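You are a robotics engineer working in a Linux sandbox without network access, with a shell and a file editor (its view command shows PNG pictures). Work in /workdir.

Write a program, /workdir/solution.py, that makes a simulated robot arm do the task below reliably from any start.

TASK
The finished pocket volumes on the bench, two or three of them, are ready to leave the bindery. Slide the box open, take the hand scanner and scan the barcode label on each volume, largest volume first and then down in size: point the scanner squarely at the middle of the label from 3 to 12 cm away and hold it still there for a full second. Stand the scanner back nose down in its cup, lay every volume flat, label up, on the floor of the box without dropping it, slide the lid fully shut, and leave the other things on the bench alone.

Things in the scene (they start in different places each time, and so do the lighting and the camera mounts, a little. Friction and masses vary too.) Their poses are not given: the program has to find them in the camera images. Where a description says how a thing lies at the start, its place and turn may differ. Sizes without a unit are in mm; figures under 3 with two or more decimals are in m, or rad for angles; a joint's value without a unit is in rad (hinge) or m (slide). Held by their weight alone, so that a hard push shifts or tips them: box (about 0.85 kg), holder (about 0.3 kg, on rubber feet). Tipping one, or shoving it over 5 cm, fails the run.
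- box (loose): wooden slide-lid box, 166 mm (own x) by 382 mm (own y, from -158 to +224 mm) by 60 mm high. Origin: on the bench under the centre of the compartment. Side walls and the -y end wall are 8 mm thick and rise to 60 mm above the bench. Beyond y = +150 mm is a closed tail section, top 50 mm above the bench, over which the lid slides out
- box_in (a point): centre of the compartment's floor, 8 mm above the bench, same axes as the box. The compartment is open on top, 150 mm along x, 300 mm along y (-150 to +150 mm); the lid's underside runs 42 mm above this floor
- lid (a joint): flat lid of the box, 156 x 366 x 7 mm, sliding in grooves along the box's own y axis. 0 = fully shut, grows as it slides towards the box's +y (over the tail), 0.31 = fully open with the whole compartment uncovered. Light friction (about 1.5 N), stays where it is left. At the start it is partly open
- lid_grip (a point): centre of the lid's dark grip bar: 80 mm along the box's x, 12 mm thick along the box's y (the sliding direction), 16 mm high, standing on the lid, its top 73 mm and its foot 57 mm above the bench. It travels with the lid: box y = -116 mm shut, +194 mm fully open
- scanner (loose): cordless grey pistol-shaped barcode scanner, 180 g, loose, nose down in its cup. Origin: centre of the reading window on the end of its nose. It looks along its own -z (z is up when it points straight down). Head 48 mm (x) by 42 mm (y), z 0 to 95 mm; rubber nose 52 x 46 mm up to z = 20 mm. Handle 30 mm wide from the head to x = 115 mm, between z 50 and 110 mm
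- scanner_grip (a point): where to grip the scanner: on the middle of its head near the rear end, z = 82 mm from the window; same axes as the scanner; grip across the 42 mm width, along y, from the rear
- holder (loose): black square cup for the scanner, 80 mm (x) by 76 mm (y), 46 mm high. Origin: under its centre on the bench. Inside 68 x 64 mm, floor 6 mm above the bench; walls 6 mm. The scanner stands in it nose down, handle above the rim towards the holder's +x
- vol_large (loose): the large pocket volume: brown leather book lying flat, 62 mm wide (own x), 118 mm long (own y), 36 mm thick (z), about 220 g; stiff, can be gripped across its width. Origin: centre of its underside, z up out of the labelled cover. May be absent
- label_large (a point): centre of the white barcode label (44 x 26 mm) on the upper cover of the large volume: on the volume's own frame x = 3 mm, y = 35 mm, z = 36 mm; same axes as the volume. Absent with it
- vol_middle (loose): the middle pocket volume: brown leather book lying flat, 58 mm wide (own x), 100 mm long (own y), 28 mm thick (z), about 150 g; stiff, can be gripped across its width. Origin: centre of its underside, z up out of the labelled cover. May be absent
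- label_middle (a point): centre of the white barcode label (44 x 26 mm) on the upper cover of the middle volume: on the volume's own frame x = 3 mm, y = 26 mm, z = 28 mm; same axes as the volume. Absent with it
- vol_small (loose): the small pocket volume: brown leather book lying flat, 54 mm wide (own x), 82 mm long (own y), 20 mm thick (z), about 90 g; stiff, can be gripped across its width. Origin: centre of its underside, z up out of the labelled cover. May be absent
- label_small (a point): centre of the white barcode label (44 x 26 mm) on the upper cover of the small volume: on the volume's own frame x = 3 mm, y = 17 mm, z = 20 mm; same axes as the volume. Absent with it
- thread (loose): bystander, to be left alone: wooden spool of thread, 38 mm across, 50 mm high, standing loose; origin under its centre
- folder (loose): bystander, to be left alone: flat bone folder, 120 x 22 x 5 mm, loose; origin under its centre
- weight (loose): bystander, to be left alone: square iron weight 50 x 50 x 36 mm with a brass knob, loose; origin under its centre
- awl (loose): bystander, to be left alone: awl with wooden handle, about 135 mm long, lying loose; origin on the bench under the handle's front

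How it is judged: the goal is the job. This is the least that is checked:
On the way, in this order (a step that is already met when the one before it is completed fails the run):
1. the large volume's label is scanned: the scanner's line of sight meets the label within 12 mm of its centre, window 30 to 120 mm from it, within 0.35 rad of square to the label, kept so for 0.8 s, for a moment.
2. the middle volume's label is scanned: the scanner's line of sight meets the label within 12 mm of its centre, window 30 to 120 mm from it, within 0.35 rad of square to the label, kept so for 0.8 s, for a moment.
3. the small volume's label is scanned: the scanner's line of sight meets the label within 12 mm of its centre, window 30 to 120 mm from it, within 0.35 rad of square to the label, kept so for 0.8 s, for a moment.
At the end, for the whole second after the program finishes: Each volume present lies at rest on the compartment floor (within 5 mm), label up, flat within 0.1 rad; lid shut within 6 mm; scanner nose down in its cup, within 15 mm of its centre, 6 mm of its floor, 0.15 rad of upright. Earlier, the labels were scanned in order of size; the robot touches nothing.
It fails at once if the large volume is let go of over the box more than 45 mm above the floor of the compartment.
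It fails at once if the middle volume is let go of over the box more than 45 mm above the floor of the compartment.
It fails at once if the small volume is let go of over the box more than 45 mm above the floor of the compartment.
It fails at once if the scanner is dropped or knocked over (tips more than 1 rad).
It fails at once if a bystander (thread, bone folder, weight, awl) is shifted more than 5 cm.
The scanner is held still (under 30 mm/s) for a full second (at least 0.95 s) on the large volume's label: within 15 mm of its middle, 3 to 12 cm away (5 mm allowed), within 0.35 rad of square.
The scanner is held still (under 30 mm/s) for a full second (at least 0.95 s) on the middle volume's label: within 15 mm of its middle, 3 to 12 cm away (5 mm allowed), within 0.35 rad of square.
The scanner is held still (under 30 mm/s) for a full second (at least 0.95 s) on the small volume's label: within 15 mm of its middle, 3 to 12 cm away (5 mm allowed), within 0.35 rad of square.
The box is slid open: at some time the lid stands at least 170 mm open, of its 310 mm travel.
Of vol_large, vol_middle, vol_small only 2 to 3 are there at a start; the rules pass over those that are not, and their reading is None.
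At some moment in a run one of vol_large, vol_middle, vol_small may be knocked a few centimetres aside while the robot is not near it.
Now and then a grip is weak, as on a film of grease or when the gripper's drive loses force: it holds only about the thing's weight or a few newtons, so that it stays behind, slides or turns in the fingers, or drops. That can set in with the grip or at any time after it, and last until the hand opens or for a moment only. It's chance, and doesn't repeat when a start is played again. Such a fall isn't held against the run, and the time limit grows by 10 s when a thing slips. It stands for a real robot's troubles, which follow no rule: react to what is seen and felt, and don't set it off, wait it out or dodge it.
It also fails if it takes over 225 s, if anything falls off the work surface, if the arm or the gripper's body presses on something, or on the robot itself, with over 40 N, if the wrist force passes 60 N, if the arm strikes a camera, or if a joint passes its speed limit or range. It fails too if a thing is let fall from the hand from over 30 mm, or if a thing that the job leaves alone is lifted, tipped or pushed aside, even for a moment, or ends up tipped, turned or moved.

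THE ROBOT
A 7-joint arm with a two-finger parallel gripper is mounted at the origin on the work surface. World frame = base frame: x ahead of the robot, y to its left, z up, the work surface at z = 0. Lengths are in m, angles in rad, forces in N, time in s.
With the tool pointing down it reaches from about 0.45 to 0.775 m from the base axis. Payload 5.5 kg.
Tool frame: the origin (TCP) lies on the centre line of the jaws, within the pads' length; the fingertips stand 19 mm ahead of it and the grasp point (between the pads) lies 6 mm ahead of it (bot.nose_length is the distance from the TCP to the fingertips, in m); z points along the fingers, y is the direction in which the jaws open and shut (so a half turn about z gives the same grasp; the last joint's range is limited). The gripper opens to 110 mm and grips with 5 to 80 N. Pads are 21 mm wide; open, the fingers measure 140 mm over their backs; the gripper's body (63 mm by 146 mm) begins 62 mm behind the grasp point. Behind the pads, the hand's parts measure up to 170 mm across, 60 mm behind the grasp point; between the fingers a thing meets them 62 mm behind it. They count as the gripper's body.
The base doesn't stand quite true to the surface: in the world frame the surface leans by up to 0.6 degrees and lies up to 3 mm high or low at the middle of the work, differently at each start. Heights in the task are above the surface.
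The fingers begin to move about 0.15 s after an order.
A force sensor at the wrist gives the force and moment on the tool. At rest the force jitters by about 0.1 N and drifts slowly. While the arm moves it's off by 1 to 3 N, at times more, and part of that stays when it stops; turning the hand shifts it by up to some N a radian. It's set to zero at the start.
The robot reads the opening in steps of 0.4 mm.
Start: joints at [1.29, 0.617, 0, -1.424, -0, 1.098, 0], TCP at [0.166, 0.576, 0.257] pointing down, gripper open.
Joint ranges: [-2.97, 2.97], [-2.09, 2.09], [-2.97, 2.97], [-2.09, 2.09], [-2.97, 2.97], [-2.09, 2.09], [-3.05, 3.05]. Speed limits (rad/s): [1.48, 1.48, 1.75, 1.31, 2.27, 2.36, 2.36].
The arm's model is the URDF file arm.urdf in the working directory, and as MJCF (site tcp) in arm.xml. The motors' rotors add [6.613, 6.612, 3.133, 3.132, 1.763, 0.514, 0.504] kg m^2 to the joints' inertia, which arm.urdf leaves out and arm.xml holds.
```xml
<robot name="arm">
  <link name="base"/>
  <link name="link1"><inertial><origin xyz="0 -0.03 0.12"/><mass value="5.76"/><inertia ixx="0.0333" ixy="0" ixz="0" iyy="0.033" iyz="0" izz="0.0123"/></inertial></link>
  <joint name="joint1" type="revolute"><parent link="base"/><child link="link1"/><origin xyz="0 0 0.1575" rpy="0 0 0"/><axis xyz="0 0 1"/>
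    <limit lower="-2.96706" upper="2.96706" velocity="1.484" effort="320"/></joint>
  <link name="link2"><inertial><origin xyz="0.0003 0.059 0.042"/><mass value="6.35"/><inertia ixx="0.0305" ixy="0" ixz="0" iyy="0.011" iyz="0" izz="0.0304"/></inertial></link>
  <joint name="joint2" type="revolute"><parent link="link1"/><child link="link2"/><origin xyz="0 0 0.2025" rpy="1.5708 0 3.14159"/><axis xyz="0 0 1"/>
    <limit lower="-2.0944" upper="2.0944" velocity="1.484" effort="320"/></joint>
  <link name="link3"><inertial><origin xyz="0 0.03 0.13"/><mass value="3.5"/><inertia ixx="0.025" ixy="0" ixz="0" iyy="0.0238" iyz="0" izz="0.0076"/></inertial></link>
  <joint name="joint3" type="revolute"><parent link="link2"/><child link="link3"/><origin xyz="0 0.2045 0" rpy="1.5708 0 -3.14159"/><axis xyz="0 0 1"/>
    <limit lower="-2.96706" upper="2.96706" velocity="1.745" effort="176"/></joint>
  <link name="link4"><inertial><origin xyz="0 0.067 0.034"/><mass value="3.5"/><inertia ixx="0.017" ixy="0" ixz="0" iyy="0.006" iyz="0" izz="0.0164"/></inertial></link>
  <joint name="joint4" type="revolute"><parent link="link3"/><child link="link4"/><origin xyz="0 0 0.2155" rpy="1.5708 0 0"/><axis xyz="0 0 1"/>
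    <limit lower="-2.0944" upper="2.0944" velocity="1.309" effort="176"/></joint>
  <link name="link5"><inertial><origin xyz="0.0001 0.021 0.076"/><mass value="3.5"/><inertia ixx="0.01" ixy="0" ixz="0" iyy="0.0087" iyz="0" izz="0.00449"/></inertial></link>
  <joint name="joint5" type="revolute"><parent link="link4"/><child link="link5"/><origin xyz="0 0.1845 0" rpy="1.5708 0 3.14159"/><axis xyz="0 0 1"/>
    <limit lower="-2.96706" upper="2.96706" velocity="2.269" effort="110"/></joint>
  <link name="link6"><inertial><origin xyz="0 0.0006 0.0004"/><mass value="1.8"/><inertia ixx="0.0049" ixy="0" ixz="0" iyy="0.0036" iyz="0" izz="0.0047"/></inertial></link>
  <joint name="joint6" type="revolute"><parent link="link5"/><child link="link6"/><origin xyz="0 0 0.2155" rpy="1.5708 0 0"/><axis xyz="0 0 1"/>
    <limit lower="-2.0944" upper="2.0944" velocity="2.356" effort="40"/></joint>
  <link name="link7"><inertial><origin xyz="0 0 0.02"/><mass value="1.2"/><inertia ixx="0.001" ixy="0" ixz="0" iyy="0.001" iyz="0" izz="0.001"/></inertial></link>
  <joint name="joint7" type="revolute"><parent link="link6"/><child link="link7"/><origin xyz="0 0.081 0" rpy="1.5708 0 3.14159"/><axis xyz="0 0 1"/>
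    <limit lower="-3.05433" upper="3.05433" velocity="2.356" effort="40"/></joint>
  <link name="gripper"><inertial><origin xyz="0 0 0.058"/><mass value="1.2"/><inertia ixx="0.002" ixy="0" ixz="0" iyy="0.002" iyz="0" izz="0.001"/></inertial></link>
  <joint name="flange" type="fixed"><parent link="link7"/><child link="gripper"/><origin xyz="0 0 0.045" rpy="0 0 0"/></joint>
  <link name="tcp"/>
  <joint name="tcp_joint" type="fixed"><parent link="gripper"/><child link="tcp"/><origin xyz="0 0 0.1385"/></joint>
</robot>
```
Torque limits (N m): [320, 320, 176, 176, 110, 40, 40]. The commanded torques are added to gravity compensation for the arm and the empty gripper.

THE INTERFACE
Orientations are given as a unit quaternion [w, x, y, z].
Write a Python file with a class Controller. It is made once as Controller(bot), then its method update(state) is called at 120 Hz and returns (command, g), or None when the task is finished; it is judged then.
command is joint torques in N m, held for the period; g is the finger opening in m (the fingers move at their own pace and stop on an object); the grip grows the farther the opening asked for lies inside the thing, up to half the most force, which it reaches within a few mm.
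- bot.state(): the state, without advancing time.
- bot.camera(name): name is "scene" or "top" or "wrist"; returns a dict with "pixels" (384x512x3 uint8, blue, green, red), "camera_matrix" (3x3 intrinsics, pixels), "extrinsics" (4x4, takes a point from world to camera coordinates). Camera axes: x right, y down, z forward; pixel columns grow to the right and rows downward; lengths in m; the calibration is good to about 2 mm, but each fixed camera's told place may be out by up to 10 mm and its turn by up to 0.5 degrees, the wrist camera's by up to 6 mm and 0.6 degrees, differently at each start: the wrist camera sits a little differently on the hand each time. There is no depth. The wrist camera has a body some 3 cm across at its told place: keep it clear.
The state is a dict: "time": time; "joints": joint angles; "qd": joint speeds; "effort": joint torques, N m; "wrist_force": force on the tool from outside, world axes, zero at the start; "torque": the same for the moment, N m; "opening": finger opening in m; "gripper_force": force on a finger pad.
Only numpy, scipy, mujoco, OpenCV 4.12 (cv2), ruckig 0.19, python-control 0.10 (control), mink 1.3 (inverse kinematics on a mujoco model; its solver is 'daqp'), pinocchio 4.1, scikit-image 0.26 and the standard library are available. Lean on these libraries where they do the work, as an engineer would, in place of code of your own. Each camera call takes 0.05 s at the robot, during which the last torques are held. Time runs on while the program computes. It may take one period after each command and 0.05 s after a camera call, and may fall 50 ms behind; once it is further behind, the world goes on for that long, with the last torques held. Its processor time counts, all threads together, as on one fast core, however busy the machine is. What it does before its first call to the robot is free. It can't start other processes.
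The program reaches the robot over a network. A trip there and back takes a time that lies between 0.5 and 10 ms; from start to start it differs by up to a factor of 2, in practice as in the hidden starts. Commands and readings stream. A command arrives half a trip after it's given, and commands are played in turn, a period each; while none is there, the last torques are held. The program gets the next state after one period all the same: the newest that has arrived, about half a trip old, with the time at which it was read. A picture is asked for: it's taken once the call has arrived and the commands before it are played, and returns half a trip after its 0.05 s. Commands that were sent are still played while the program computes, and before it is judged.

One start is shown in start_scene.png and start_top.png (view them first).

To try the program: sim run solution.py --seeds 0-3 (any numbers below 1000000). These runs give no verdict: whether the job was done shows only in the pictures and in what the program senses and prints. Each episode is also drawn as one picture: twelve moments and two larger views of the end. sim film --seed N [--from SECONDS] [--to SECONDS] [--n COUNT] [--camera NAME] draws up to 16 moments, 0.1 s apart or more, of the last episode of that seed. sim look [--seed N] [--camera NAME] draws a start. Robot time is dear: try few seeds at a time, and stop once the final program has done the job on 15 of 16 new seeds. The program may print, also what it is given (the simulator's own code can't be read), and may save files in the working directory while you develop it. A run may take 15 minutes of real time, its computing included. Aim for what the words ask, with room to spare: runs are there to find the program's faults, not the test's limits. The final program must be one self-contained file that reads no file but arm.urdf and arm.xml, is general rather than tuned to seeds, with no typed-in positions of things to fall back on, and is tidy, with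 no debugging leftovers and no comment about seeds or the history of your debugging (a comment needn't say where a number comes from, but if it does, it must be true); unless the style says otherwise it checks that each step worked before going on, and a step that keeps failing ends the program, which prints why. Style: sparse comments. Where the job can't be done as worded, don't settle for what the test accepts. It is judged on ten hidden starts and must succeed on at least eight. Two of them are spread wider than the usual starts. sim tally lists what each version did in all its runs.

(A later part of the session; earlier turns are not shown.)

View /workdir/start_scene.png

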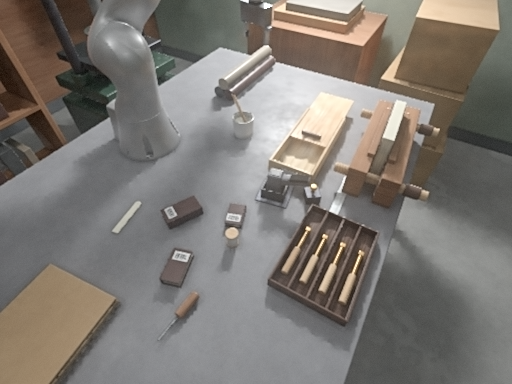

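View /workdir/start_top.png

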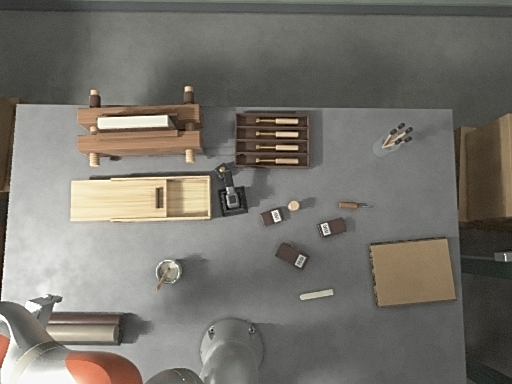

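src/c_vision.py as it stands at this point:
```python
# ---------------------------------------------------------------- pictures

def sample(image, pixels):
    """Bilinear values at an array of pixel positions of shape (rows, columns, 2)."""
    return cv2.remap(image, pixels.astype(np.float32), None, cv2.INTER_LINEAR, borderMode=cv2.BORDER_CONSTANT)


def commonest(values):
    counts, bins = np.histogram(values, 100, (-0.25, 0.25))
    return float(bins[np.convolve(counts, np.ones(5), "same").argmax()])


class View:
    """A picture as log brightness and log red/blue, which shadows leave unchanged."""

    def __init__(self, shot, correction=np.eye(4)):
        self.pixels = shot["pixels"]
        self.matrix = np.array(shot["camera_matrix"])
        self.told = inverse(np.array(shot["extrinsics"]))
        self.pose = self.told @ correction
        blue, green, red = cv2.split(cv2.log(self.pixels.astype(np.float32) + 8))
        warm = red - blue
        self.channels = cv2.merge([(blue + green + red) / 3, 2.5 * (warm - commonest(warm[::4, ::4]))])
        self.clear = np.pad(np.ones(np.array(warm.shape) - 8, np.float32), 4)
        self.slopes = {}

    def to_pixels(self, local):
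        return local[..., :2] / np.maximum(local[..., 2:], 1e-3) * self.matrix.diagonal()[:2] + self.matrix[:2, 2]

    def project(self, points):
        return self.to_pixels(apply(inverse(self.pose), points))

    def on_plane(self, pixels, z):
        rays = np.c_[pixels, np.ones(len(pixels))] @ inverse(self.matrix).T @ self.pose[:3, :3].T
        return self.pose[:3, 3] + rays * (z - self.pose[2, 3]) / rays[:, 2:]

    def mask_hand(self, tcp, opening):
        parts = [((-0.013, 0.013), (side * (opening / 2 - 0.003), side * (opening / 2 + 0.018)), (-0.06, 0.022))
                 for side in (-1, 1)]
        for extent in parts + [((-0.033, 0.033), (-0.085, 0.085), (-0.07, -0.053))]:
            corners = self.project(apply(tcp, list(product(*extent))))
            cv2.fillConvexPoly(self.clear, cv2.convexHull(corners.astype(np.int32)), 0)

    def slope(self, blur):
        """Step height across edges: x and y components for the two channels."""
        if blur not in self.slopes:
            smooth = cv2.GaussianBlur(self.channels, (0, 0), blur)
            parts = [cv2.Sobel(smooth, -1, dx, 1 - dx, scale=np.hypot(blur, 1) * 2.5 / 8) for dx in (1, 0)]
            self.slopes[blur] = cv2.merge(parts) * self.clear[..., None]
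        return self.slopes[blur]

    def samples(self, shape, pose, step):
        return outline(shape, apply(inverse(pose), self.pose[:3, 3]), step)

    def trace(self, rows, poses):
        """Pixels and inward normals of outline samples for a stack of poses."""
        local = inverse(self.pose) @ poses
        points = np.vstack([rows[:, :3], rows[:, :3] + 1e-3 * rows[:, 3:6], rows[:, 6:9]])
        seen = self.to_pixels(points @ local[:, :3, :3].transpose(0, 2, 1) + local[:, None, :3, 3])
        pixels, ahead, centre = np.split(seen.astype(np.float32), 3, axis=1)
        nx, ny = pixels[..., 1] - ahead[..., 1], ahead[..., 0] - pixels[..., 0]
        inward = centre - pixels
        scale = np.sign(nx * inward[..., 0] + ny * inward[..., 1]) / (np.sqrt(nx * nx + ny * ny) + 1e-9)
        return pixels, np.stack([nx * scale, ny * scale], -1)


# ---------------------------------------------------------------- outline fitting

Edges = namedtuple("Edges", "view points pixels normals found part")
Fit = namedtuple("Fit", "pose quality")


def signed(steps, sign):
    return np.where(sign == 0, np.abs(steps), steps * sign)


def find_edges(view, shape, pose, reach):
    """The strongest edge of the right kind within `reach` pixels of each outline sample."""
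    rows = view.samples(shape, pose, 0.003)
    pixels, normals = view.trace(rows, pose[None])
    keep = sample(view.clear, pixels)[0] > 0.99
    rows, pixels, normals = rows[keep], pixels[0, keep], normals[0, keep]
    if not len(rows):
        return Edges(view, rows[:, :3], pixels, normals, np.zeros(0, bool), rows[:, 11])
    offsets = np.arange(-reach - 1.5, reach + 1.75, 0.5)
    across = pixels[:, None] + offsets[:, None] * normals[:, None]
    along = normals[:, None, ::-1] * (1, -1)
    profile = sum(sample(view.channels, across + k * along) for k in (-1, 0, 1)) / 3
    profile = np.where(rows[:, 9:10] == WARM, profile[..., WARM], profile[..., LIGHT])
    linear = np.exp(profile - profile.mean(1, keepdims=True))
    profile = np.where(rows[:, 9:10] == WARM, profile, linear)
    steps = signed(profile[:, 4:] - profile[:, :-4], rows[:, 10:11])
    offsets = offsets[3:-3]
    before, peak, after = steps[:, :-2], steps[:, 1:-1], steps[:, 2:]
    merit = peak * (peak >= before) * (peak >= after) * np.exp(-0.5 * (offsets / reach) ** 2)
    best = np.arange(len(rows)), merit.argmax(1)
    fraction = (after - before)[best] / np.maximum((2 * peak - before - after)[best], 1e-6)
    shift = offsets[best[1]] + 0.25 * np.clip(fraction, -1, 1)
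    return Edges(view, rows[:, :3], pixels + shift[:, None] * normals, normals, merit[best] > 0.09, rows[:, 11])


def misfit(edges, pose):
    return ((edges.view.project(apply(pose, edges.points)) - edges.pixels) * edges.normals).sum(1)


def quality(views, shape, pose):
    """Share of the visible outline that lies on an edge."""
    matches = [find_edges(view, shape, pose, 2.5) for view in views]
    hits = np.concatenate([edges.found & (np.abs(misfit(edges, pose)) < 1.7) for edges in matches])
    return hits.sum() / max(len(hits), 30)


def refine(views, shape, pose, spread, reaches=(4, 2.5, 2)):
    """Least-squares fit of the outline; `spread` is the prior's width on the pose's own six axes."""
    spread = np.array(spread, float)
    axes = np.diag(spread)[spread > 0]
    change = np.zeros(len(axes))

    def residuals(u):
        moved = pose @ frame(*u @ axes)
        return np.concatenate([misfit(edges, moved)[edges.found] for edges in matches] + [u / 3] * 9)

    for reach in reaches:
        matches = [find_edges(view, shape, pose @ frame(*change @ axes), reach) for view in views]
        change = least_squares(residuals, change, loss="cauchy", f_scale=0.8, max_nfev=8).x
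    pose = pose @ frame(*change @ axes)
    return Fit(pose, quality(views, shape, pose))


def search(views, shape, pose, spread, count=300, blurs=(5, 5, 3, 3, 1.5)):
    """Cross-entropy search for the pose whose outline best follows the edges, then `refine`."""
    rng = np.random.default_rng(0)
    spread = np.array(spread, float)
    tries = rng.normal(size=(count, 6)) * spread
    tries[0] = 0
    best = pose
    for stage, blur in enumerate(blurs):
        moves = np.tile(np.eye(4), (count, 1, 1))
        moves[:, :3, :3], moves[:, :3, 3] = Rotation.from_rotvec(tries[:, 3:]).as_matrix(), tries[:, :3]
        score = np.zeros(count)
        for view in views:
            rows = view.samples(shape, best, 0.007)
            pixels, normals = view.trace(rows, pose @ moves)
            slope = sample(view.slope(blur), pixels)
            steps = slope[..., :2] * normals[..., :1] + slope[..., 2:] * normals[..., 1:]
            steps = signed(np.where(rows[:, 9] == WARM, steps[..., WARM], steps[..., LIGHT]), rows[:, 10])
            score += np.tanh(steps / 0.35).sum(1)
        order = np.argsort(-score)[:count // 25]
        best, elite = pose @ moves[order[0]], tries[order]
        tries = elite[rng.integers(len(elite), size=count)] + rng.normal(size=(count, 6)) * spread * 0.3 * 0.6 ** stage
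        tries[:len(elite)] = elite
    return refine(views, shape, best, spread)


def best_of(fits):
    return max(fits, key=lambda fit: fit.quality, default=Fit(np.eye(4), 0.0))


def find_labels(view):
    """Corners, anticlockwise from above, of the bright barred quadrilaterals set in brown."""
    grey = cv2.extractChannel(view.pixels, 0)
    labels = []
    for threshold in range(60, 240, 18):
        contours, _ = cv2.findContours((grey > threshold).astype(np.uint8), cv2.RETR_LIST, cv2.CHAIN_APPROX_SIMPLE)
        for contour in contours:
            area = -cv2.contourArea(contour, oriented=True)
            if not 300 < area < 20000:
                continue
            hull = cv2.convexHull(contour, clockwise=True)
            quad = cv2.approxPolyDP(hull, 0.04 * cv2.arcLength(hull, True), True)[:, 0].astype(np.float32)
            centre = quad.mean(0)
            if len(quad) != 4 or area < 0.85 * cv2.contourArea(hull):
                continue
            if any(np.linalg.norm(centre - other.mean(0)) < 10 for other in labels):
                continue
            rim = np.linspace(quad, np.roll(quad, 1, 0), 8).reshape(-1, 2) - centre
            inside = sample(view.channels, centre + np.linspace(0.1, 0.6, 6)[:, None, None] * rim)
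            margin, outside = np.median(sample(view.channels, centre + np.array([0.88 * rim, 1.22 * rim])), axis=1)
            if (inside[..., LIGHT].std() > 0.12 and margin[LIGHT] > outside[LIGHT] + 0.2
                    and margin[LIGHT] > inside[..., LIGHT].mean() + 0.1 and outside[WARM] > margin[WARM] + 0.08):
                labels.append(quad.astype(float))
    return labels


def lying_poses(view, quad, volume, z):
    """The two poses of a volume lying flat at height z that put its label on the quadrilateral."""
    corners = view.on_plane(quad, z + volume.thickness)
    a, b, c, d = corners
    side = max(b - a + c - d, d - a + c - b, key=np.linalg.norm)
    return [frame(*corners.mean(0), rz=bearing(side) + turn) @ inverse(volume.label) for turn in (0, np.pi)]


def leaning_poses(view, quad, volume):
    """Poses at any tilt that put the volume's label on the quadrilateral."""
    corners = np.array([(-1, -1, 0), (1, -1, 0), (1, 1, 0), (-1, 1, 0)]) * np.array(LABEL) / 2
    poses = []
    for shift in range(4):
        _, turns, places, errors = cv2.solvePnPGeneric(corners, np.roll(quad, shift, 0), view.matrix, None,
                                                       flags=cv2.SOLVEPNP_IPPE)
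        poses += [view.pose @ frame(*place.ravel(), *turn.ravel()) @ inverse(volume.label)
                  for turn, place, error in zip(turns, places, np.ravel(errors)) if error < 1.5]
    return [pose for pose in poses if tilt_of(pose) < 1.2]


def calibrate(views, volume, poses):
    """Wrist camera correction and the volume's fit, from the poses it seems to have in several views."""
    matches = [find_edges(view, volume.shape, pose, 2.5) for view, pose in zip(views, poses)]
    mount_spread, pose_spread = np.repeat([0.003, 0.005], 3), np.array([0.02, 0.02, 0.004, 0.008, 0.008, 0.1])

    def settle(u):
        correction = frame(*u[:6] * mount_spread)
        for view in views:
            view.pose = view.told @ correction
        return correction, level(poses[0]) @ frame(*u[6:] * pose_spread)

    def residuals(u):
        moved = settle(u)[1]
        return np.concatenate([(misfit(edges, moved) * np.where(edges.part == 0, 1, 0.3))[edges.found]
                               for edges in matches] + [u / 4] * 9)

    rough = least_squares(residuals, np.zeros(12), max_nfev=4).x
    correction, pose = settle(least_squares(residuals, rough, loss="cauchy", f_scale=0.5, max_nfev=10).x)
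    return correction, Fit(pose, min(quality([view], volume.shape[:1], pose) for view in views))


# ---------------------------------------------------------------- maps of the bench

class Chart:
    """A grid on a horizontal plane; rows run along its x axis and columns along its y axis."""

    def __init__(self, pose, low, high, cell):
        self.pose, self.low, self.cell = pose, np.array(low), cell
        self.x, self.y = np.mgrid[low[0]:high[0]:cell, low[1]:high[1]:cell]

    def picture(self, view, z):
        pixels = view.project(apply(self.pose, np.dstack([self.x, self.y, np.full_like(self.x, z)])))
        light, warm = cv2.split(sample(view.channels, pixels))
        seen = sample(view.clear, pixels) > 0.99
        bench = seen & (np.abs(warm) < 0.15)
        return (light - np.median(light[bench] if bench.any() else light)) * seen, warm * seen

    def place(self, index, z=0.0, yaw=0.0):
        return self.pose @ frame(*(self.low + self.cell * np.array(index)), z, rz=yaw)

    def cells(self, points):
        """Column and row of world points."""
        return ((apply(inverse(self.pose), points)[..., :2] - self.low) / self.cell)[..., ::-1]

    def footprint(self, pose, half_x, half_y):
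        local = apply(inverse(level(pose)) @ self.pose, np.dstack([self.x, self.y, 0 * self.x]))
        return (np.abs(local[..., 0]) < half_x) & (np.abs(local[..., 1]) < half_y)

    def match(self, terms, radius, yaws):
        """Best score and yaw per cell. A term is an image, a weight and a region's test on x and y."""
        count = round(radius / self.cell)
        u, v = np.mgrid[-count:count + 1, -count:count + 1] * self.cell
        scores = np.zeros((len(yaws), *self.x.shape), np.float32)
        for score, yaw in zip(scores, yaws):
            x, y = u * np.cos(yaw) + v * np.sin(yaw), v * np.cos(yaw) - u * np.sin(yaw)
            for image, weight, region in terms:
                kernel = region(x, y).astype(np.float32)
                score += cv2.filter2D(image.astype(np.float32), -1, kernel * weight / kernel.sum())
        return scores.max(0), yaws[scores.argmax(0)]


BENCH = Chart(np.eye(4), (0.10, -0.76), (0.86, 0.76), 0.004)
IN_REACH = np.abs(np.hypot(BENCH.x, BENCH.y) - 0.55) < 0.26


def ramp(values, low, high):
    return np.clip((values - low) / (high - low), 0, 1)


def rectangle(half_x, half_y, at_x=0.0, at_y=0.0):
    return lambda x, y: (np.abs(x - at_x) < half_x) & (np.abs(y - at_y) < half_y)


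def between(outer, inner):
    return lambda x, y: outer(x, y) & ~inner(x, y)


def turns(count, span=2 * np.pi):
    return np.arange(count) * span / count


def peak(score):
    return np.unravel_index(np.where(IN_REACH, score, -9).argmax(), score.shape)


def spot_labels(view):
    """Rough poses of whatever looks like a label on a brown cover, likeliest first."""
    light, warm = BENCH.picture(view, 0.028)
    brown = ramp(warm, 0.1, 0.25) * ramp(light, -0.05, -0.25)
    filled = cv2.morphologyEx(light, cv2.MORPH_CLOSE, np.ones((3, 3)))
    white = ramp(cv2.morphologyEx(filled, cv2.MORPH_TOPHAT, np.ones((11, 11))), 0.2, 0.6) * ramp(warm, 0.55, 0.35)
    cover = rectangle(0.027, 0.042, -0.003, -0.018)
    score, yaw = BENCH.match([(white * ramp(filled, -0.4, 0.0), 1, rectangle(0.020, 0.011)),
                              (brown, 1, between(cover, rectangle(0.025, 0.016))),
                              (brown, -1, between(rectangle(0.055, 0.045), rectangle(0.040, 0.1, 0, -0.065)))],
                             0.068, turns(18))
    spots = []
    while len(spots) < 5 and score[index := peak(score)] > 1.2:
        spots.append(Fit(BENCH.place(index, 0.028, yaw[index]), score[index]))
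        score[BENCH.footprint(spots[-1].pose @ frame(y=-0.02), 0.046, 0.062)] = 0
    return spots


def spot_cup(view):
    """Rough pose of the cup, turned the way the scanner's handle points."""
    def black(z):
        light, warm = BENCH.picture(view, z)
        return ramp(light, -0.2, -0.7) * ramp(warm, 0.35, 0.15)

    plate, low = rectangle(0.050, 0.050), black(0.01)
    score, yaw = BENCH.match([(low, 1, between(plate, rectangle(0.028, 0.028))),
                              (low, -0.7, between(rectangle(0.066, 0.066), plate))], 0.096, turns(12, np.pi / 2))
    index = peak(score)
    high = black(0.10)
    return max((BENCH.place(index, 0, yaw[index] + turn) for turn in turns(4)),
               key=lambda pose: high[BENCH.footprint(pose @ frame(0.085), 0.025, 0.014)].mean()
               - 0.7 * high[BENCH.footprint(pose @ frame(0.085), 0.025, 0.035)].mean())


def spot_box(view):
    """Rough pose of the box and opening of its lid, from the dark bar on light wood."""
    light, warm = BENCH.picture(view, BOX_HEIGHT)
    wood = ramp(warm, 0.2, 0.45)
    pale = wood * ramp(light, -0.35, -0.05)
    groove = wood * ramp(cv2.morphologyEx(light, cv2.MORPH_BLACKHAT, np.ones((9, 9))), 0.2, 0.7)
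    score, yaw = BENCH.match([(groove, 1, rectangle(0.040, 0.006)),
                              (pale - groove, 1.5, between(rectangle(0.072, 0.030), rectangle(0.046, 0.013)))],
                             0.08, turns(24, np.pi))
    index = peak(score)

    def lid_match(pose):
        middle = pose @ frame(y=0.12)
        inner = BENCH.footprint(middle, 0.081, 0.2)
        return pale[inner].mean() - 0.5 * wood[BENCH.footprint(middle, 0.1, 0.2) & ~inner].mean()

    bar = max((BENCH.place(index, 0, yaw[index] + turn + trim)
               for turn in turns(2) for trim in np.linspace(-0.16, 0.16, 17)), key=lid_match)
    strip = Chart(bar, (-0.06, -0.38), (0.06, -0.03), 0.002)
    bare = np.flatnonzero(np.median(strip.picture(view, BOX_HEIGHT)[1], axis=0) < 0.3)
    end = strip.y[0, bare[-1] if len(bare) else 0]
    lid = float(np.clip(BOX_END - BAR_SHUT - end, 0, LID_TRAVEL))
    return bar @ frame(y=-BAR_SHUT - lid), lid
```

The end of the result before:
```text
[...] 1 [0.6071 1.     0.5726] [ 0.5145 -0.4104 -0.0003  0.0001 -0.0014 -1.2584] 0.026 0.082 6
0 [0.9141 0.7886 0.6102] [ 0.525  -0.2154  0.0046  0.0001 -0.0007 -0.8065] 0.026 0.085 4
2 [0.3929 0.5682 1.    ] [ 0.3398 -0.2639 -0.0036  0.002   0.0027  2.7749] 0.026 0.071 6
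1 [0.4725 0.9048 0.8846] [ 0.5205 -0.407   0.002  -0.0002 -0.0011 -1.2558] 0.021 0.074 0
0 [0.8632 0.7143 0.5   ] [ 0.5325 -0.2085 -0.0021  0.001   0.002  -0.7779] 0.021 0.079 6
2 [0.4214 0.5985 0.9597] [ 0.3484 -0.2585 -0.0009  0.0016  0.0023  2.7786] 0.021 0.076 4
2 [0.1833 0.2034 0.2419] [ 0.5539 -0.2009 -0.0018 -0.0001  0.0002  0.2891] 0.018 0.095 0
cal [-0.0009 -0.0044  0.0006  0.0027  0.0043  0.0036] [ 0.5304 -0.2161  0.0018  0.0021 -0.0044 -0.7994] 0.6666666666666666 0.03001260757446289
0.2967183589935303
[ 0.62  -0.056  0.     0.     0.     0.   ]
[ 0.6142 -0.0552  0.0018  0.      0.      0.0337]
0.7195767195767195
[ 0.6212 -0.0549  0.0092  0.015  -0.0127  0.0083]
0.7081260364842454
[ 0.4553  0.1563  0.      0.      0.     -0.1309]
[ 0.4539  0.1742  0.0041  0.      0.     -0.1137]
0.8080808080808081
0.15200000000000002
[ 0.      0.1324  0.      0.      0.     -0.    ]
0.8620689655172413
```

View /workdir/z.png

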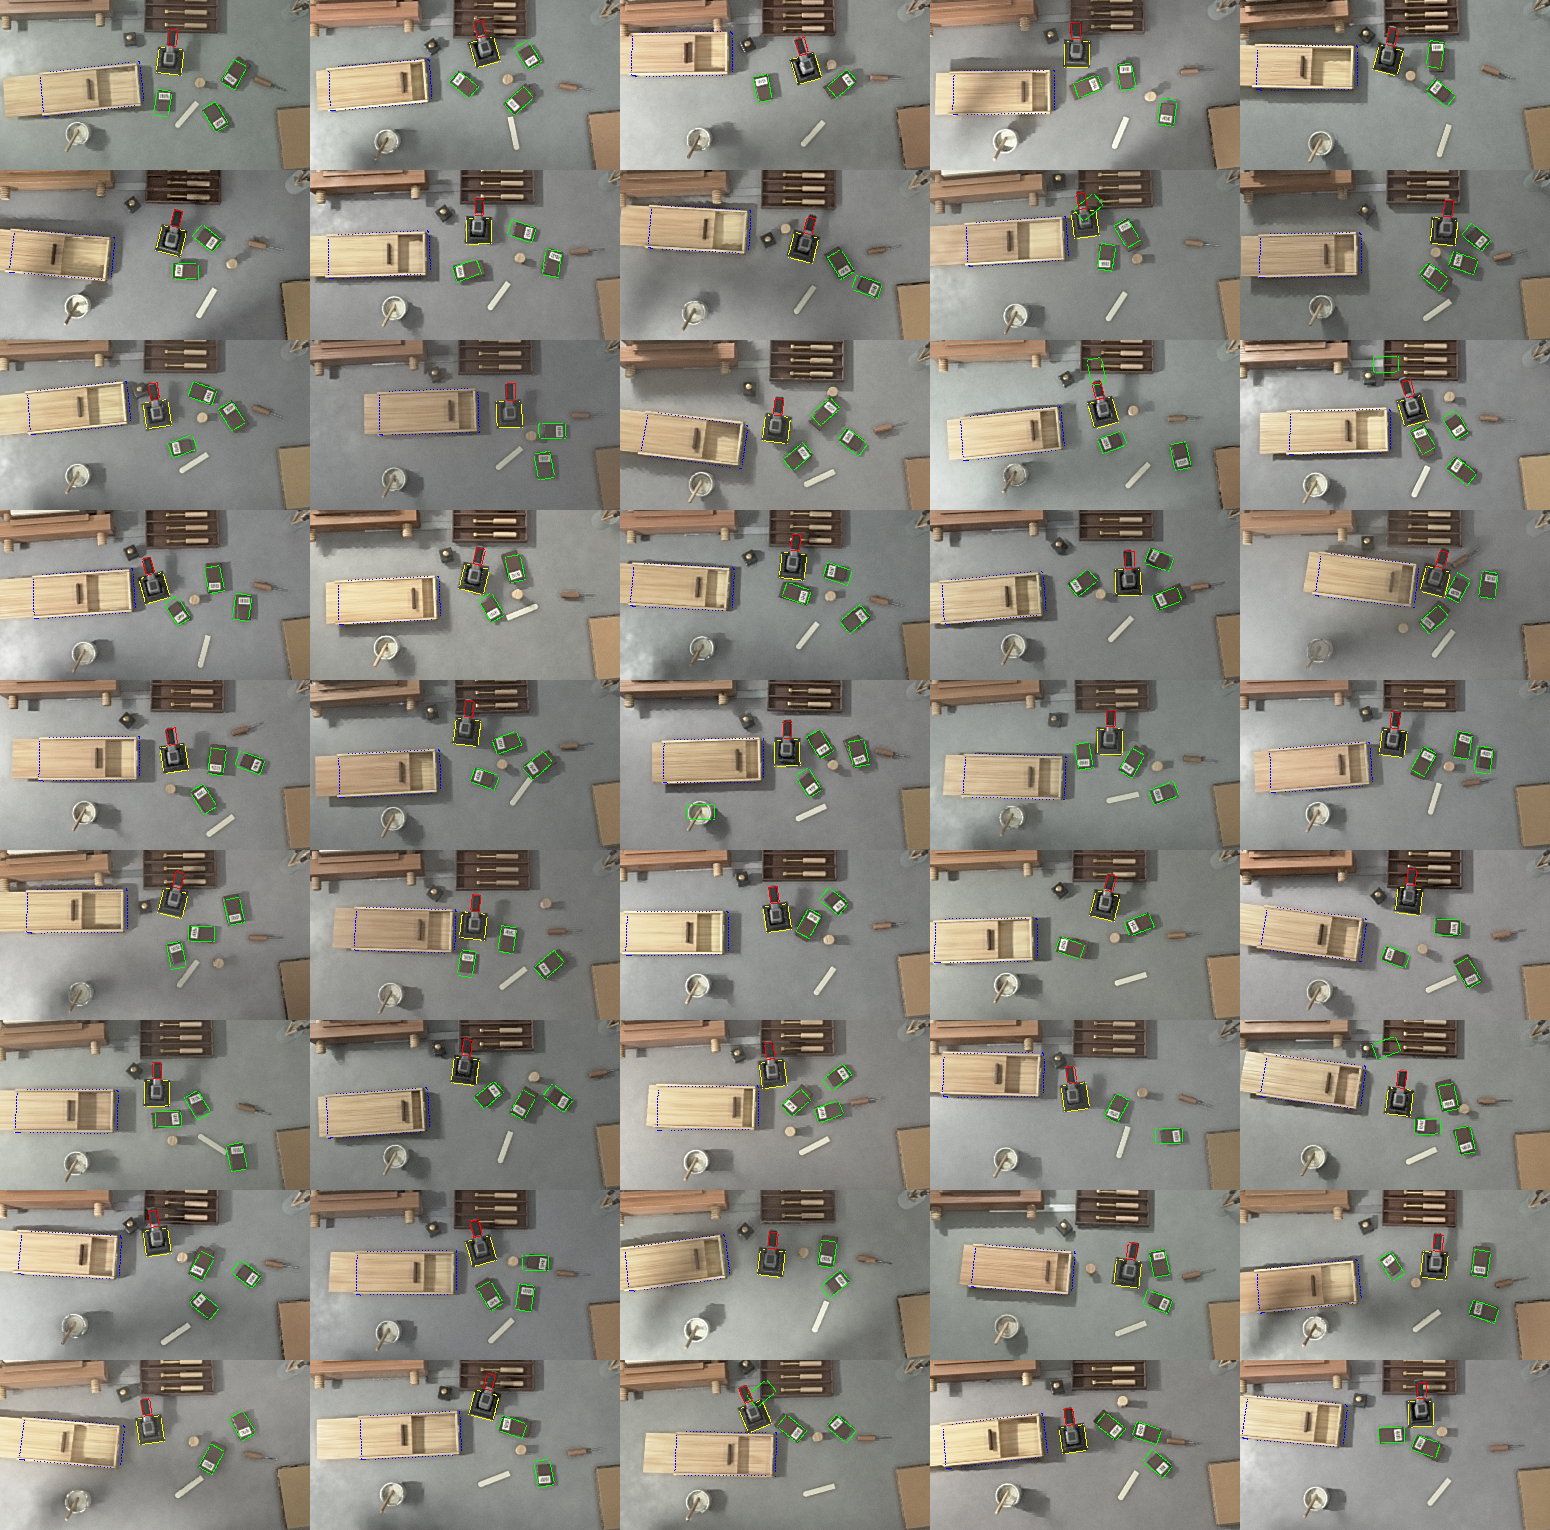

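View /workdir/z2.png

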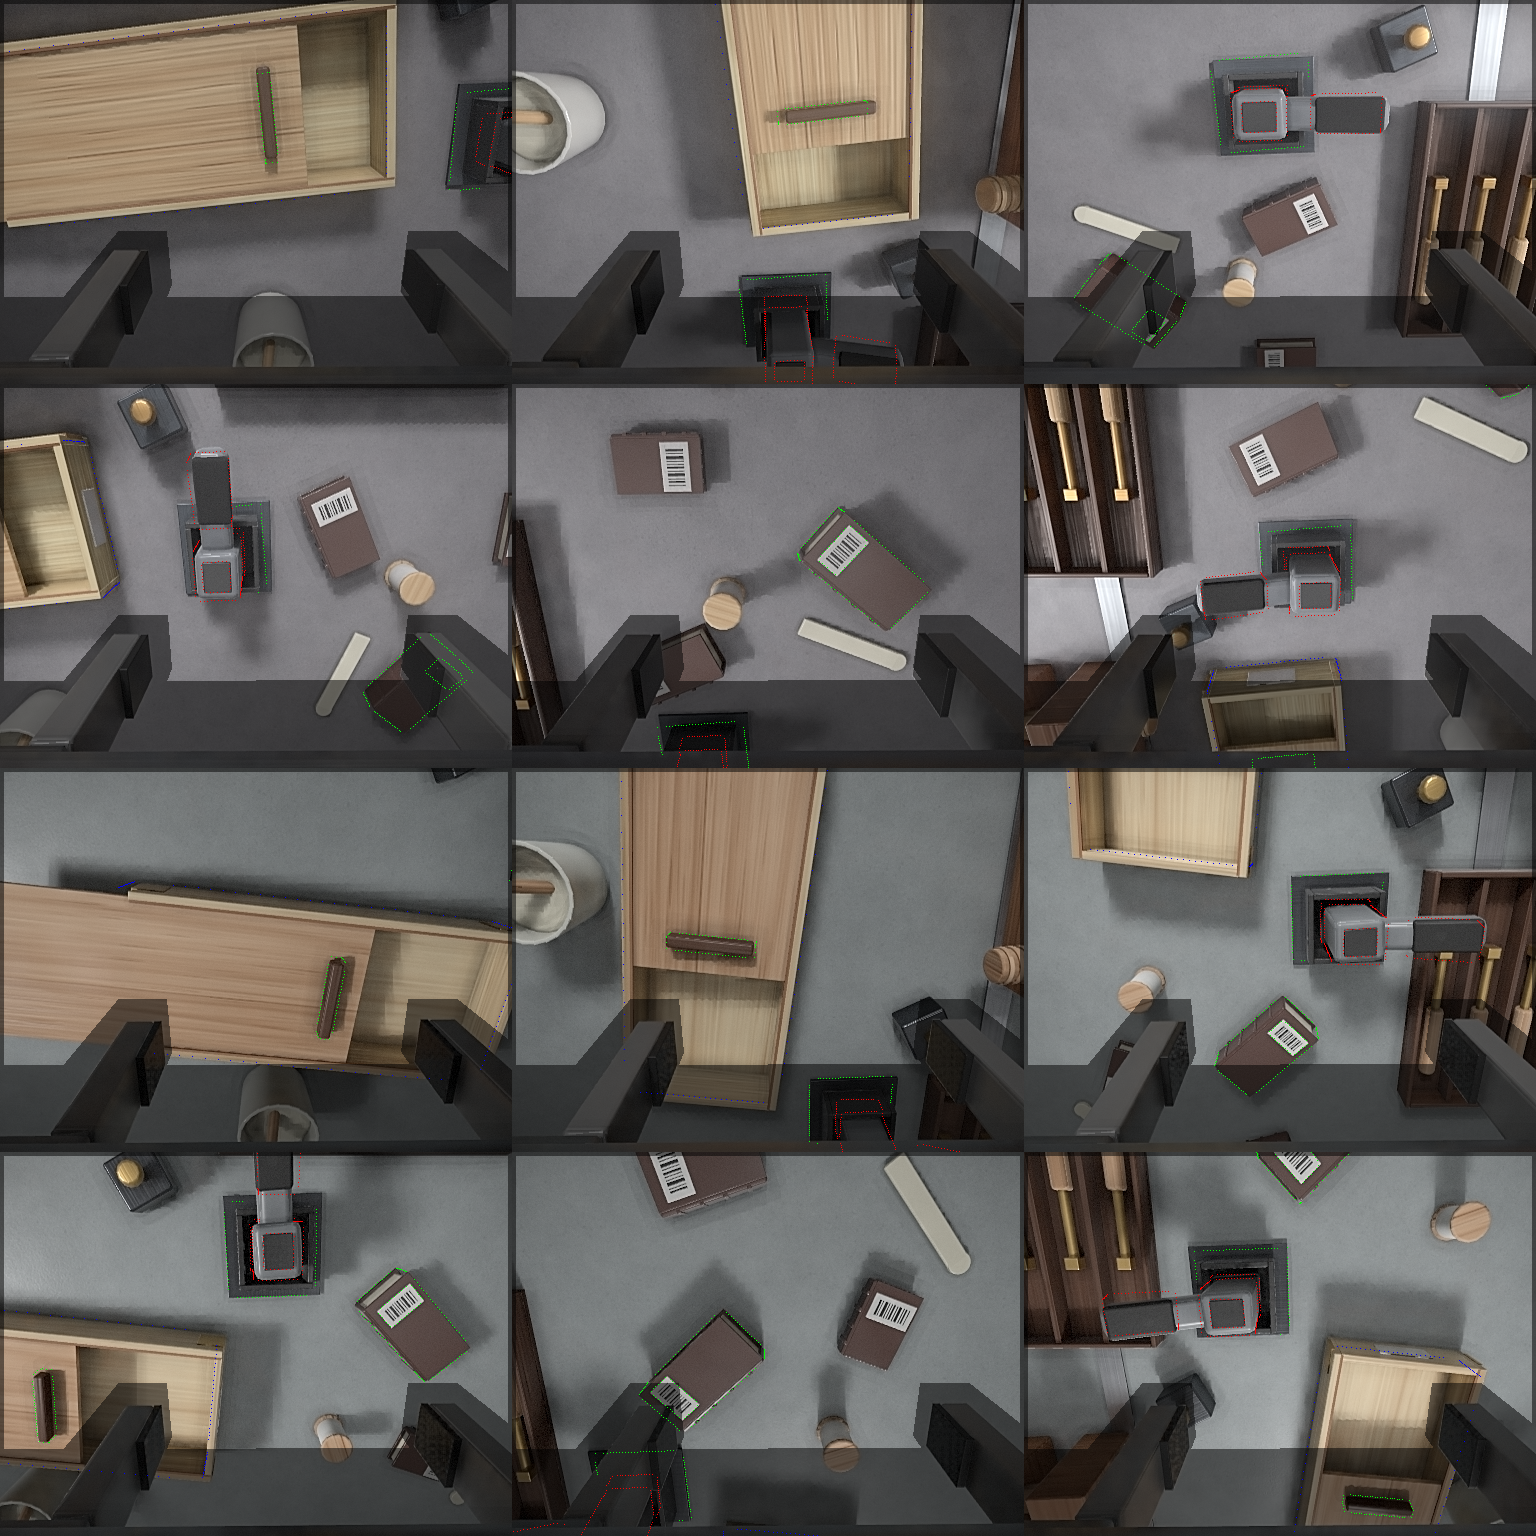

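```bash
cd /workdir; sed -i 's/((-0.033, 0.033), (-0.085, 0.085), (-0.07, -0.053))/((-0.021, 0.021), (-0.085, 0.085), (-0.07, -0.056))/' src/c_vision.py
cat > src/d_arm.py <<'EOF'
# ---------------------------------------------------------------- the arm

PERIOD = 1 / 120
JOINT_RANGE = np.array([2.97, 2.09, 2.97, 2.09, 2.97, 2.09, 3.05])
JOINT_SPEED = np.array([1.48, 1.48, 1.75, 1.31, 2.27, 2.36, 2.36])
JOINT_TORQUE = np.array([320, 320, 176, 176, 110, 40, 40])
SHOULDER, UPPER_ARM, FOREARM, HAND = 0.36, 0.42, 0.40, 0.2645
FINGERTIP, WIDE_OPEN = 0.019, 0.110
DOWN = frame(ry=np.pi)
COLLISION_FORCE = 22.0


class Blocked(Failure):
    """The hand ran into something."""


def joints_for(pose):
    """Closed-form elbow-up inverse kinematics with joint 3 at zero."""
    wrist = pose[:3, 3] - HAND * pose[:3, 2]
    out, up = np.hypot(*wrist[:2]), wrist[2] - SHOULDER
    bend = np.arccos(np.clip((out ** 2 + up ** 2 - UPPER_ARM ** 2 - FOREARM ** 2) / (2 * UPPER_ARM * FOREARM), -1, 1))
    lean = np.arctan2(out, up) - np.arctan2(FOREARM * np.sin(bend), UPPER_ARM + FOREARM * np.cos(bend))
    rest = frame(ry=-lean - bend) @ frame(rz=-bearing(wrist)) @ pose
    return np.array([bearing(wrist), lean, 0, -bend,
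                     bearing(rest[:, 2]), tilt_of(rest), np.arctan2(rest[2, 1], -rest[2, 0])])


def reachable(pose):
    joints = joints_for(pose)
    return np.all(np.abs(joints) < JOINT_RANGE - 0.03) and joints[3] < -0.3 and joints[5] > 0.25


def route(start, goal, bulge=0.0, count=13):
    """Hand poses on an arc about the base, bowed outwards by `bulge`, or on a line if that is None."""
    a, b = start[:3, 3], goal[:3, 3]
    spins = []
    for pose in (start, goal):
        joints = joints_for(pose)
        spins.append(np.unwrap([joints[0] - joints[6], yaw_of(pose @ DOWN)])[1])
    leans = [Rotation.from_matrix((pose @ DOWN @ frame(rz=-spin))[:3, :3]).as_rotvec()
             for pose, spin in zip((start, goal), spins)]
    poses = []
    for s in np.linspace(0, 1, count):
        point = a + s * (b - a)
        if bulge is not None:
            radius = (1 - s) * np.hypot(*a[:2]) + s * np.hypot(*b[:2]) + bulge * np.sin(np.pi * s)
            angle = (1 - s) * bearing(a) + s * bearing(b)
            point[:2] = radius * np.cos(angle), radius * np.sin(angle)
        lean, spin = (1 - s) * leans[0] + s * leans[1], (1 - s) * spins[0] + s * spins[1]
        poses.append(frame(*point, *lean) @ frame(rz=spin) @ DOWN)
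    return poses


def timing(start, rate, acceleration, jerk, top_rate=None):
    """Jerk-limited progress along a path: up to its end, or braking if there is no `top_rate`."""
    request, trajectory = ruckig.InputParameter(1), ruckig.Trajectory(1)
    request.current_position, request.current_velocity = [start], [rate]
    request.max_acceleration, request.max_jerk = [acceleration], [jerk]
    if top_rate is None:
        request.control_interface = ruckig.ControlInterface.Velocity
    else:
        request.target_position, request.max_velocity = [1.0], [top_rate]
    ruckig.Ruckig(1).calculate(request, trajectory)
    return trajectory


class Arm:
    """Computed-torque servo and the motions built on it."""

    def __init__(self, bot):
        self.model = mujoco.MjModel.from_xml_path("arm.xml")
        self.model.opt.gravity[:] = 0
        self.model.opt.disableflags |= mujoco.mjtDisableBit.mjDSBL_CONSTRAINT
        self.data = mujoco.MjData(self.model)
        self.state = bot.state()
        self.joints = np.array(self.state["joints"])
        self.rates, self.accelerations, self.rate_error, self.load = np.zeros((4, 7))
        self.forces = deque([np.zeros(3)], 24)
        self.opening = WIDE_OPEN
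        self.coasting = False

    def sense(self, state):
        self.state = state
        self.forces.append(np.array(state["wrist_force"]))

    def force(self, samples=4):
        return np.mean(list(self.forces)[-samples:], axis=0)

    def pose(self, joints=None):
        self.data.qpos[:] = self.joints if joints is None else joints
        mujoco.mj_kinematics(self.model, self.data)
        pose = frame(*self.data.site("tcp").xpos)
        pose[:3, :3] = self.data.site("tcp").xmat.reshape(3, 3)
        return pose

    def torque(self):
        if self.coasting:
            return self.load.copy()
        error = self.joints - self.state["joints"]
        self.rate_error += 0.7 * (self.rates - self.state["qd"] - self.rate_error)
        self.data.qpos[:], self.data.qvel[:] = self.state["joints"], self.rates
        self.data.qacc[:] = self.accelerations + 260 * error + 27 * self.rate_error
        mujoco.mj_inverse(self.model, self.data)
        drift = np.zeros(7)
        mujoco.mj_mulM(self.model, self.data, drift, 900 * PERIOD * error)
        self.load = np.clip(self.load + drift, -0.06 * JOINT_TORQUE, 0.06 * JOINT_TORQUE)
        return np.clip(self.data.qfrc_inverse + self.load, -JOINT_TORQUE, JOINT_TORQUE)

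    def wait(self, seconds):
        end = self.state["time"] + seconds
        while self.state["time"] < end:
            yield

    def pause_for(self, function, *args, **options):
        """Run something slow while the motors hold only the steady load, so that the arm barely drifts."""
        self.coasting = True
        yield
        result = function(*args, **options)
        yield
        self.coasting = False
        for tick in range(60):
            yield
            if tick > 5 and np.abs(self.joints - self.state["joints"]).max() < 3e-4 and np.abs(self.rate_error).max() < 0.008:
                break
        return result

    def follow(self, path, trajectory, stop):
        begin = self.state["time"]
        while True:
            elapsed = min(self.state["time"] - begin, trajectory.duration)
            (s,), (rate,), (acceleration,) = trajectory.at_time(elapsed)
            self.joints, self.rates = path(s), path(s, 1) * rate
            self.accelerations = path(s, 1) * acceleration + path(s, 2) * rate ** 2
            if stop():
                return s, rate
            yield
            if elapsed >= trajectory.duration:
                return None

    def move(self, goal, speed=0.5, bulge=0.0, stop=lambda: False):
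        """Go to a pose; returns whether `stop` cut the move short."""
        if not reachable(goal):
            raise Failure(f"the hand cannot reach {goal[:3, 3].round(3)}")
        poses = route(self.pose(), goal, bulge)
        knots = np.clip([joints_for(pose) for pose in poses], 0.02 - JOINT_RANGE, JOINT_RANGE - 0.02)
        steps = np.linspace(0, 1, len(knots))
        path = CubicSpline(steps, knots)
        length = sum(map(distance, poses, poses[1:])) + 1e-3
        swing = np.max(np.abs(path(steps, 1)) / JOINT_SPEED) + 1e-3
        curve = np.max(np.abs(path(steps, 2)) / JOINT_SPEED) + 1e-3
        acceleration = min(min(5 * speed, 1.3) / length, 2.0 / swing)
        top_rate = min(speed / length, 0.7 / swing, np.sqrt(3.0 / curve))
        limit = COLLISION_FORCE + min(np.linalg.norm(self.force()), 20)
        yield
        cut = yield from self.follow(path, timing(0.0, 0.0, acceleration, 8 * acceleration, top_rate),
                                     lambda: np.linalg.norm(self.force()) > limit or stop())
        if cut is None:
            return False
        collided = np.linalg.norm(self.force()) > limit
        braking = min(3.0 / length, 6.0 / swing)
        yield from self.follow(path, timing(*cut, braking, 30 * braking), lambda: False)
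        if collided:
            back = CubicSpline([0, 1], [self.joints, path(max(cut[0] - 0.01 / length, 0))])
            yield from self.follow(back, timing(0.0, 0.0, 40.0, 800.0, 5.0), lambda: False)
            raise Blocked("the hand ran into something")
        return True

    def slide(self, goal, speed, stop=lambda: False):
        return (yield from self.move(goal, speed, None, stop))

    def probe(self, goal, speed, threshold, stop=lambda: False):
        """Go straight until the resistance reaches `threshold`; returns whether that ended the move."""
        yield from self.wait(0.15)
        rest = self.force(14)
        heading = (goal - self.pose())[:3, 3] / (distance(goal, self.pose()) + 1e-9)
        return (yield from self.slide(goal, speed, lambda: (rest - self.force()) @ heading > threshold or stop()))

    def rise(self, height, speed=0.3, stop=lambda: False):
        pose = self.pose()
        for z in np.arange(height, pose[2, 3] + 0.001, -0.01):
            if reachable(at_height(pose, z)):
                return (yield from self.slide(at_height(pose, z), speed, stop))
        return False

    def set_jaws(self, opening):
        """Order an opening and wait until the fingers have come to rest."""
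        self.opening = opening
        yield from self.wait(0.25)
        recent = deque([self.state["opening"]], 14)
        for _ in range(180):
            yield
            recent.append(self.state["opening"])
            if len(recent) == recent.maxlen and np.ptp(recent) < 0.0006:
                break


EOF
cat > probe_tail.py <<'EOF'
import pickle
class Controller:
    def __init__(s,bot):
        s.bot=bot; s.arm=Arm(bot); s.job=s.run(); s.pics=[]; s.log=[]; s.corr=np.eye(4)
    def snap(s,n='wrist',tag=''):
        yield from s.arm.wait(.1)
        shot=yield from s.arm.pause_for(s.bot.camera,n)
        T=s.arm.pose(s.arm.state['joints']); s.pics.append(dict(shot,name=n,T=T,tag=tag,opening=s.arm.state['opening'],t=s.arm.state['time']))
        v=View(shot,s.corr if n=='wrist' else np.eye(4))
        if n=='wrist': v.mask_hand(T,s.arm.state['opening'])
        return v
    def vp(s,p,spin=0,lean=(0,0),d=.17,side=(-.03,.012)):
        for k in [0,.1,-.1,.2,-.2,.3,-.3,.4,-.4]:
            T=frame(*p,rz=bearing(p))@frame(rx=lean[0],ry=lean[1]+k)@frame(rz=spin)@DOWN@frame(-side[0],-side[1],-d)
            if reachable(T): return T
    def run(s):
        a=s.arm
        top=yield from s.snap('top'); yield from s.snap('scene')
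        sp=yield from a.pause_for(spot_labels,top); cup=yield from a.pause_for(spot_cup,top); box,lid=yield from a.pause_for(spot_box,top)
        p=sp[0].pose[:3,3]; V=[];P=[];vols=VOLUMES
        for spin,lean,d,side in [(0,(0,0),.17,(-.03,.012)),(1.3,(.35,0),.15,(-.03,.08)),(0,(0,.35),.3,(-.08,0)),(-1.3,(-.35,0),.15,(-.03,-.06))]:
            yield from a.move(s.vp(p,spin,lean,d,side)); v=yield from s.snap(tag='cal')
            q=min(find_labels(v),key=lambda q:np.linalg.norm(q.mean(0)-v.project(p)))
            fits=yield from a.pause_for(lambda:[best_of(refine([v],vol.shape,X,[.003,.003,.006,.005,.005,.05]) for X in lying_poses(v,q,vol,0)) for vol in vols])
            i=np.argmax([f.quality for f in fits]); vols=[vols[i]]; V.append(v); P.append(fits[i].pose); p=(P[-1]@vols[0].label)[:3,3]
        s.corr,fit=yield from a.pause_for(calibrate,V,vols[0],P); print(s.corr[:3,3],fit)
        p=cup[:3,3]+(0,0,.06); V=[]
        for spin,lean in [(-1,(.3,0)),(0,(0,0)),(1,(-.3,0)),(1.5,(-.7,0)),(0,(0,-.5)),(-1.5,(.7,0))]:
            yield from a.move(s.vp(p,spin,lean,.2)); V.append((yield from s.snap(tag='cup')))
        sf=yield from a.pause_for(search,V[:3],SCANNER,cup@frame(z=.006),[.012,.012,.002,.005,.005,.08]); print(sf)
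        for spin,lean,y in [(0,(0,0),-.06),(0.6,(0,0),.08)]:
            yield from a.move(s.vp(apply(box,(0,y,.06)),spin,lean,.2)); yield from s.snap(tag='box')
        for off in [0,.012]:
            G=level(sf.pose)@frame(off,0,.086)@DOWN
            a.opening=.08
            yield from a.move(at_height(G,.17)); yield from s.snap(tag='pre')
            print((yield from a.probe(G,.08,8)))
            for w in [.042,.041,.040,.038,.034]:
                yield from a.set_jaws(w); print(w,a.state['opening'],a.state['gripper_force'])
            yield from s.snap(tag='hand')
            yield from a.rise(.17,.1); yield from a.wait(.5); F=[]
            for i in range(100): F.append(np.r_[a.state['wrist_force'],a.state['torque']]); yield
            yield from s.snap(tag='hand'); yield from s.snap('scene')
            yield from a.slide(frame(z=.006)@G,.1); print((yield from a.probe(frame(z=-.006)@G,.015,4)),a.pose()[2,3]-G[2,3])
            yield from a.set_jaws(.08); yield from a.rise(.17,.1); yield from a.wait(.5); F0=[]
            for i in range(100): F0.append(np.r_[a.state['wrist_force'],a.state['torque']]); yield
            print('load',np.mean(F,0)-np.mean(F0,0))
        a.opening=0
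        G=frame(*fit.pose[:3,3])@frame(z=vols[0].thickness+.019)@DOWN
        yield from a.move(at_height(G,.17)); yield from a.slide(frame(z=.012)@G,.2); yield from a.probe(frame(z=-.01)@G,.01,2.5); print('touch',a.pose(a.state['joints'])[2,3]-G[2,3])
        yield from a.rise(.17)
        pickle.dump((s.log,s.pics),open('data/survey%d.pkl'%int(abs(s.pics[0]['extrinsics'][0,3])*1e6),'wb'))
    def update(s,st):
        s.arm.sense(st)
        try: next(s.job)
        except StopIteration: return None
        s.log.append(dict(st,pe=(s.arm.pose()-s.arm.pose(st['joints']))[:3,3]))
        return s.arm.torque(),s.arm.opening
EOF
cat src/[a-d]_*.py probe_tail.py > probe2.py; sim run probe2.py --seeds 2-4
```

```text
seed 2: ran (56.67 s, 0.82 s of it while the program computed)
  peaks (forces smoothed over 0.04 s; joint_speed as a share of its limit): {'wrist_N': 7.0, 'joint_speed': 0.68}
  printed:
    [-0.00030787 -0.00451864 -0.00177157] Fit(pose=array([[ 1.46494018e-01, -9.89211377e-01,  5.95904559e-04,
             5.51510597e-01],
           [ 9.89194407e-01,  1.46487905e-01, -5.97652333e-03,
            -3.49837333e-01],
           [ 5.82475206e-03,  1.46499038e-03,  9.99981963e-01,
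            -3.39742888e-03],
           [ 0.00000000e+00,  0.00000000e+00,  0.00000000e+00,
             1.00000000e+00]]), quality=np.float64(1.0))
    Fit(pose=array([[ 0.98317438,  0.18091293,  0.02527161,  0.64410687],
           [-0.1807607 ,  0.9834929 , -0.00820244, -0.07376917],
           [-0.02633838,  0.00349631,  0.99964697,  0.00654168],
           [ 0.        ,  0.        ,  0.        ,  1.        ]]), quality=np.float64(0.6397941680960549))
    False
    0.042 0.042237 7.685000002384186
    0.041 0.041876 39.68437850475311
    0.04 0.041876 39.78845179080963
    0.038 0.041876 39.78228986263275
    0.034 0.041876 39.783833026885986
    False -0.006001721103876728
    load [-5.89363985e-02  1.14118213e-01 -1.92576626e+00  1.28044873e-03
      1.53635717e-02  8.38864689e-04]
    False
    0.042 0.042237 0.24868852458894253
    0.041 0.041876 35.960819721221924
    0.04 0.041876 39.98435139656067
    0.038 0.041876 39.98179078102112
    0.034 0.041876 39.98146891593933
    True -0.00035482362112207455
    load [-1.59992304e-01 -6.08217153e-02 -1.70777988e+00  4.32017899e-04
     -1.72672278e-02  7.44786798e-04]
    touch 0.0010555447376408358
seed 3: ran (56.76 s, 0.85 s of it while the program computed)
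  peaks (forces smoothed over 0.04 s; joint_speed as a share of its limit): {'wrist_N': 7.19, 'joint_speed': 0.69}
  printed:
    [ 0.00024095 -0.00127251  0.00113379] Fit(pose=array([[-0.99603904, -0.08873492,  0.00568672,  0.51319575],
           [ 0.08876859, -0.99603439,  0.00596931, -0.35007287],
           [ 0.00513448,  0.00645047,  0.99996601, -0.00380692],
           [ 0.        ,  0.        ,  0.        ,  1.        ]]), quality=np.float64(1.0))
    Fit(pose=array([[ 0.99124832, -0.13189043,  0.00562933,  0.63675704],
           [ 0.13194966,  0.99118478, -0.01191726, -0.19636267],
           [-0.00400793,  0.01255575,  0.99991314,  0.00425256],
           [ 0.        ,  0.        ,  0.        ,  1.        ]]), quality=np.float64(0.587248322147651))
    False
    0.042 0.042237 11.130083352327347
    0.041 0.041876 39.6651417016983
    0.04 0.041876 39.66603755950928
    0.038 0.041876 39.667192697525024
    0.034 0.041876 39.66908812522888
    True -0.00035623675030495294
    load [-6.68489392e-02  1.52631767e-01 -1.77570366e+00 -1.13331777e-04
      1.40654671e-02 -2.01870429e-03]
    False
    0.042 0.042237 10.758267492055893
    0.041 0.041876 39.68387246131897
    0.04 0.041876 39.683940410614014
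    0.038 0.041876 39.68228280544281
    0.034 0.041876 39.683393239974976
    True -0.0004712178917201243
    load [-6.83232971e-02  8.27389257e-02 -1.85848120e+00  2.39623181e-03
     -6.59144817e-03 -1.32312905e-03]
    touch 0.00035290544859493955
seed 4: ran (54.47 s, 0.8 s of it while the program computed)
  peaks (forces smoothed over 0.04 s; joint_speed as a share of its limit): {'wrist_N': 8.25, 'joint_speed': 0.7}
  printed:
    [ 0.00080856  0.00231589 -0.00435918] Fit(pose=array([[-0.99674413, -0.07926949,  0.01474748,  0.60155796],
           [ 0.07935423, -0.99683265,  0.00525148, -0.30244893],
           [ 0.01428449,  0.00640466,  0.99987746,  0.00151172],
           [ 0.        ,  0.        ,  0.        ,  1.        ]]), quality=np.float64(1.0))
    Fit(pose=array([[ 9.72298597e-01, -2.33741490e-01,  5.95148670e-04,
             5.37890981e-01],
           [ 2.33677537e-01,  9.71966364e-01, -2.60037553e-02,
            -1.27887324e-02],
           [ 5.49969202e-03,  2.54224877e-02,  9.99661668e-01,
             9.40245747e-03],
           [ 0.00000000e+00,  0.00000000e+00,  0.00000000e+00,
             1.00000000e+00]]), quality=np.float64(0.5699481865284974))
    False
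    0.042 0.042237 10.31046375632286
    0.041 0.041876 39.706774950027466
    0.04 0.041876 39.708572030067444
    0.038 0.041876 39.70701813697815
    0.034 0.041876 39.69367504119873
    True -0.00035416512676571255
    load [-4.95998465e-02  1.75228431e-01 -1.84412954e+00  2.24295686e-03
      1.70726419e-02  1.74861327e-03]
    False
    0.042 0.042237 6.09384298324585
    0.041 0.041876 38.43057632446289
    0.04 0.041876 39.85391914844513
    0.038 0.041876 39.85080063343048
    0.034 0.041876 39.85141575336456
    True -0.0004705348717077146
    load [ 2.45329281e-02  2.60645614e-02 -1.59980511e+00  5.07630971e-03
     -6.62012340e-03  1.47107119e-04]
    touch 0.001913082940353611
seed 2 drawn, picture: /workdir/pics/film_5_2.png
seed 3 drawn, picture: /workdir/pics/film_5_3.png
seed 4 drawn, picture: /workdir/pics/film_5_4.png
3 run
```

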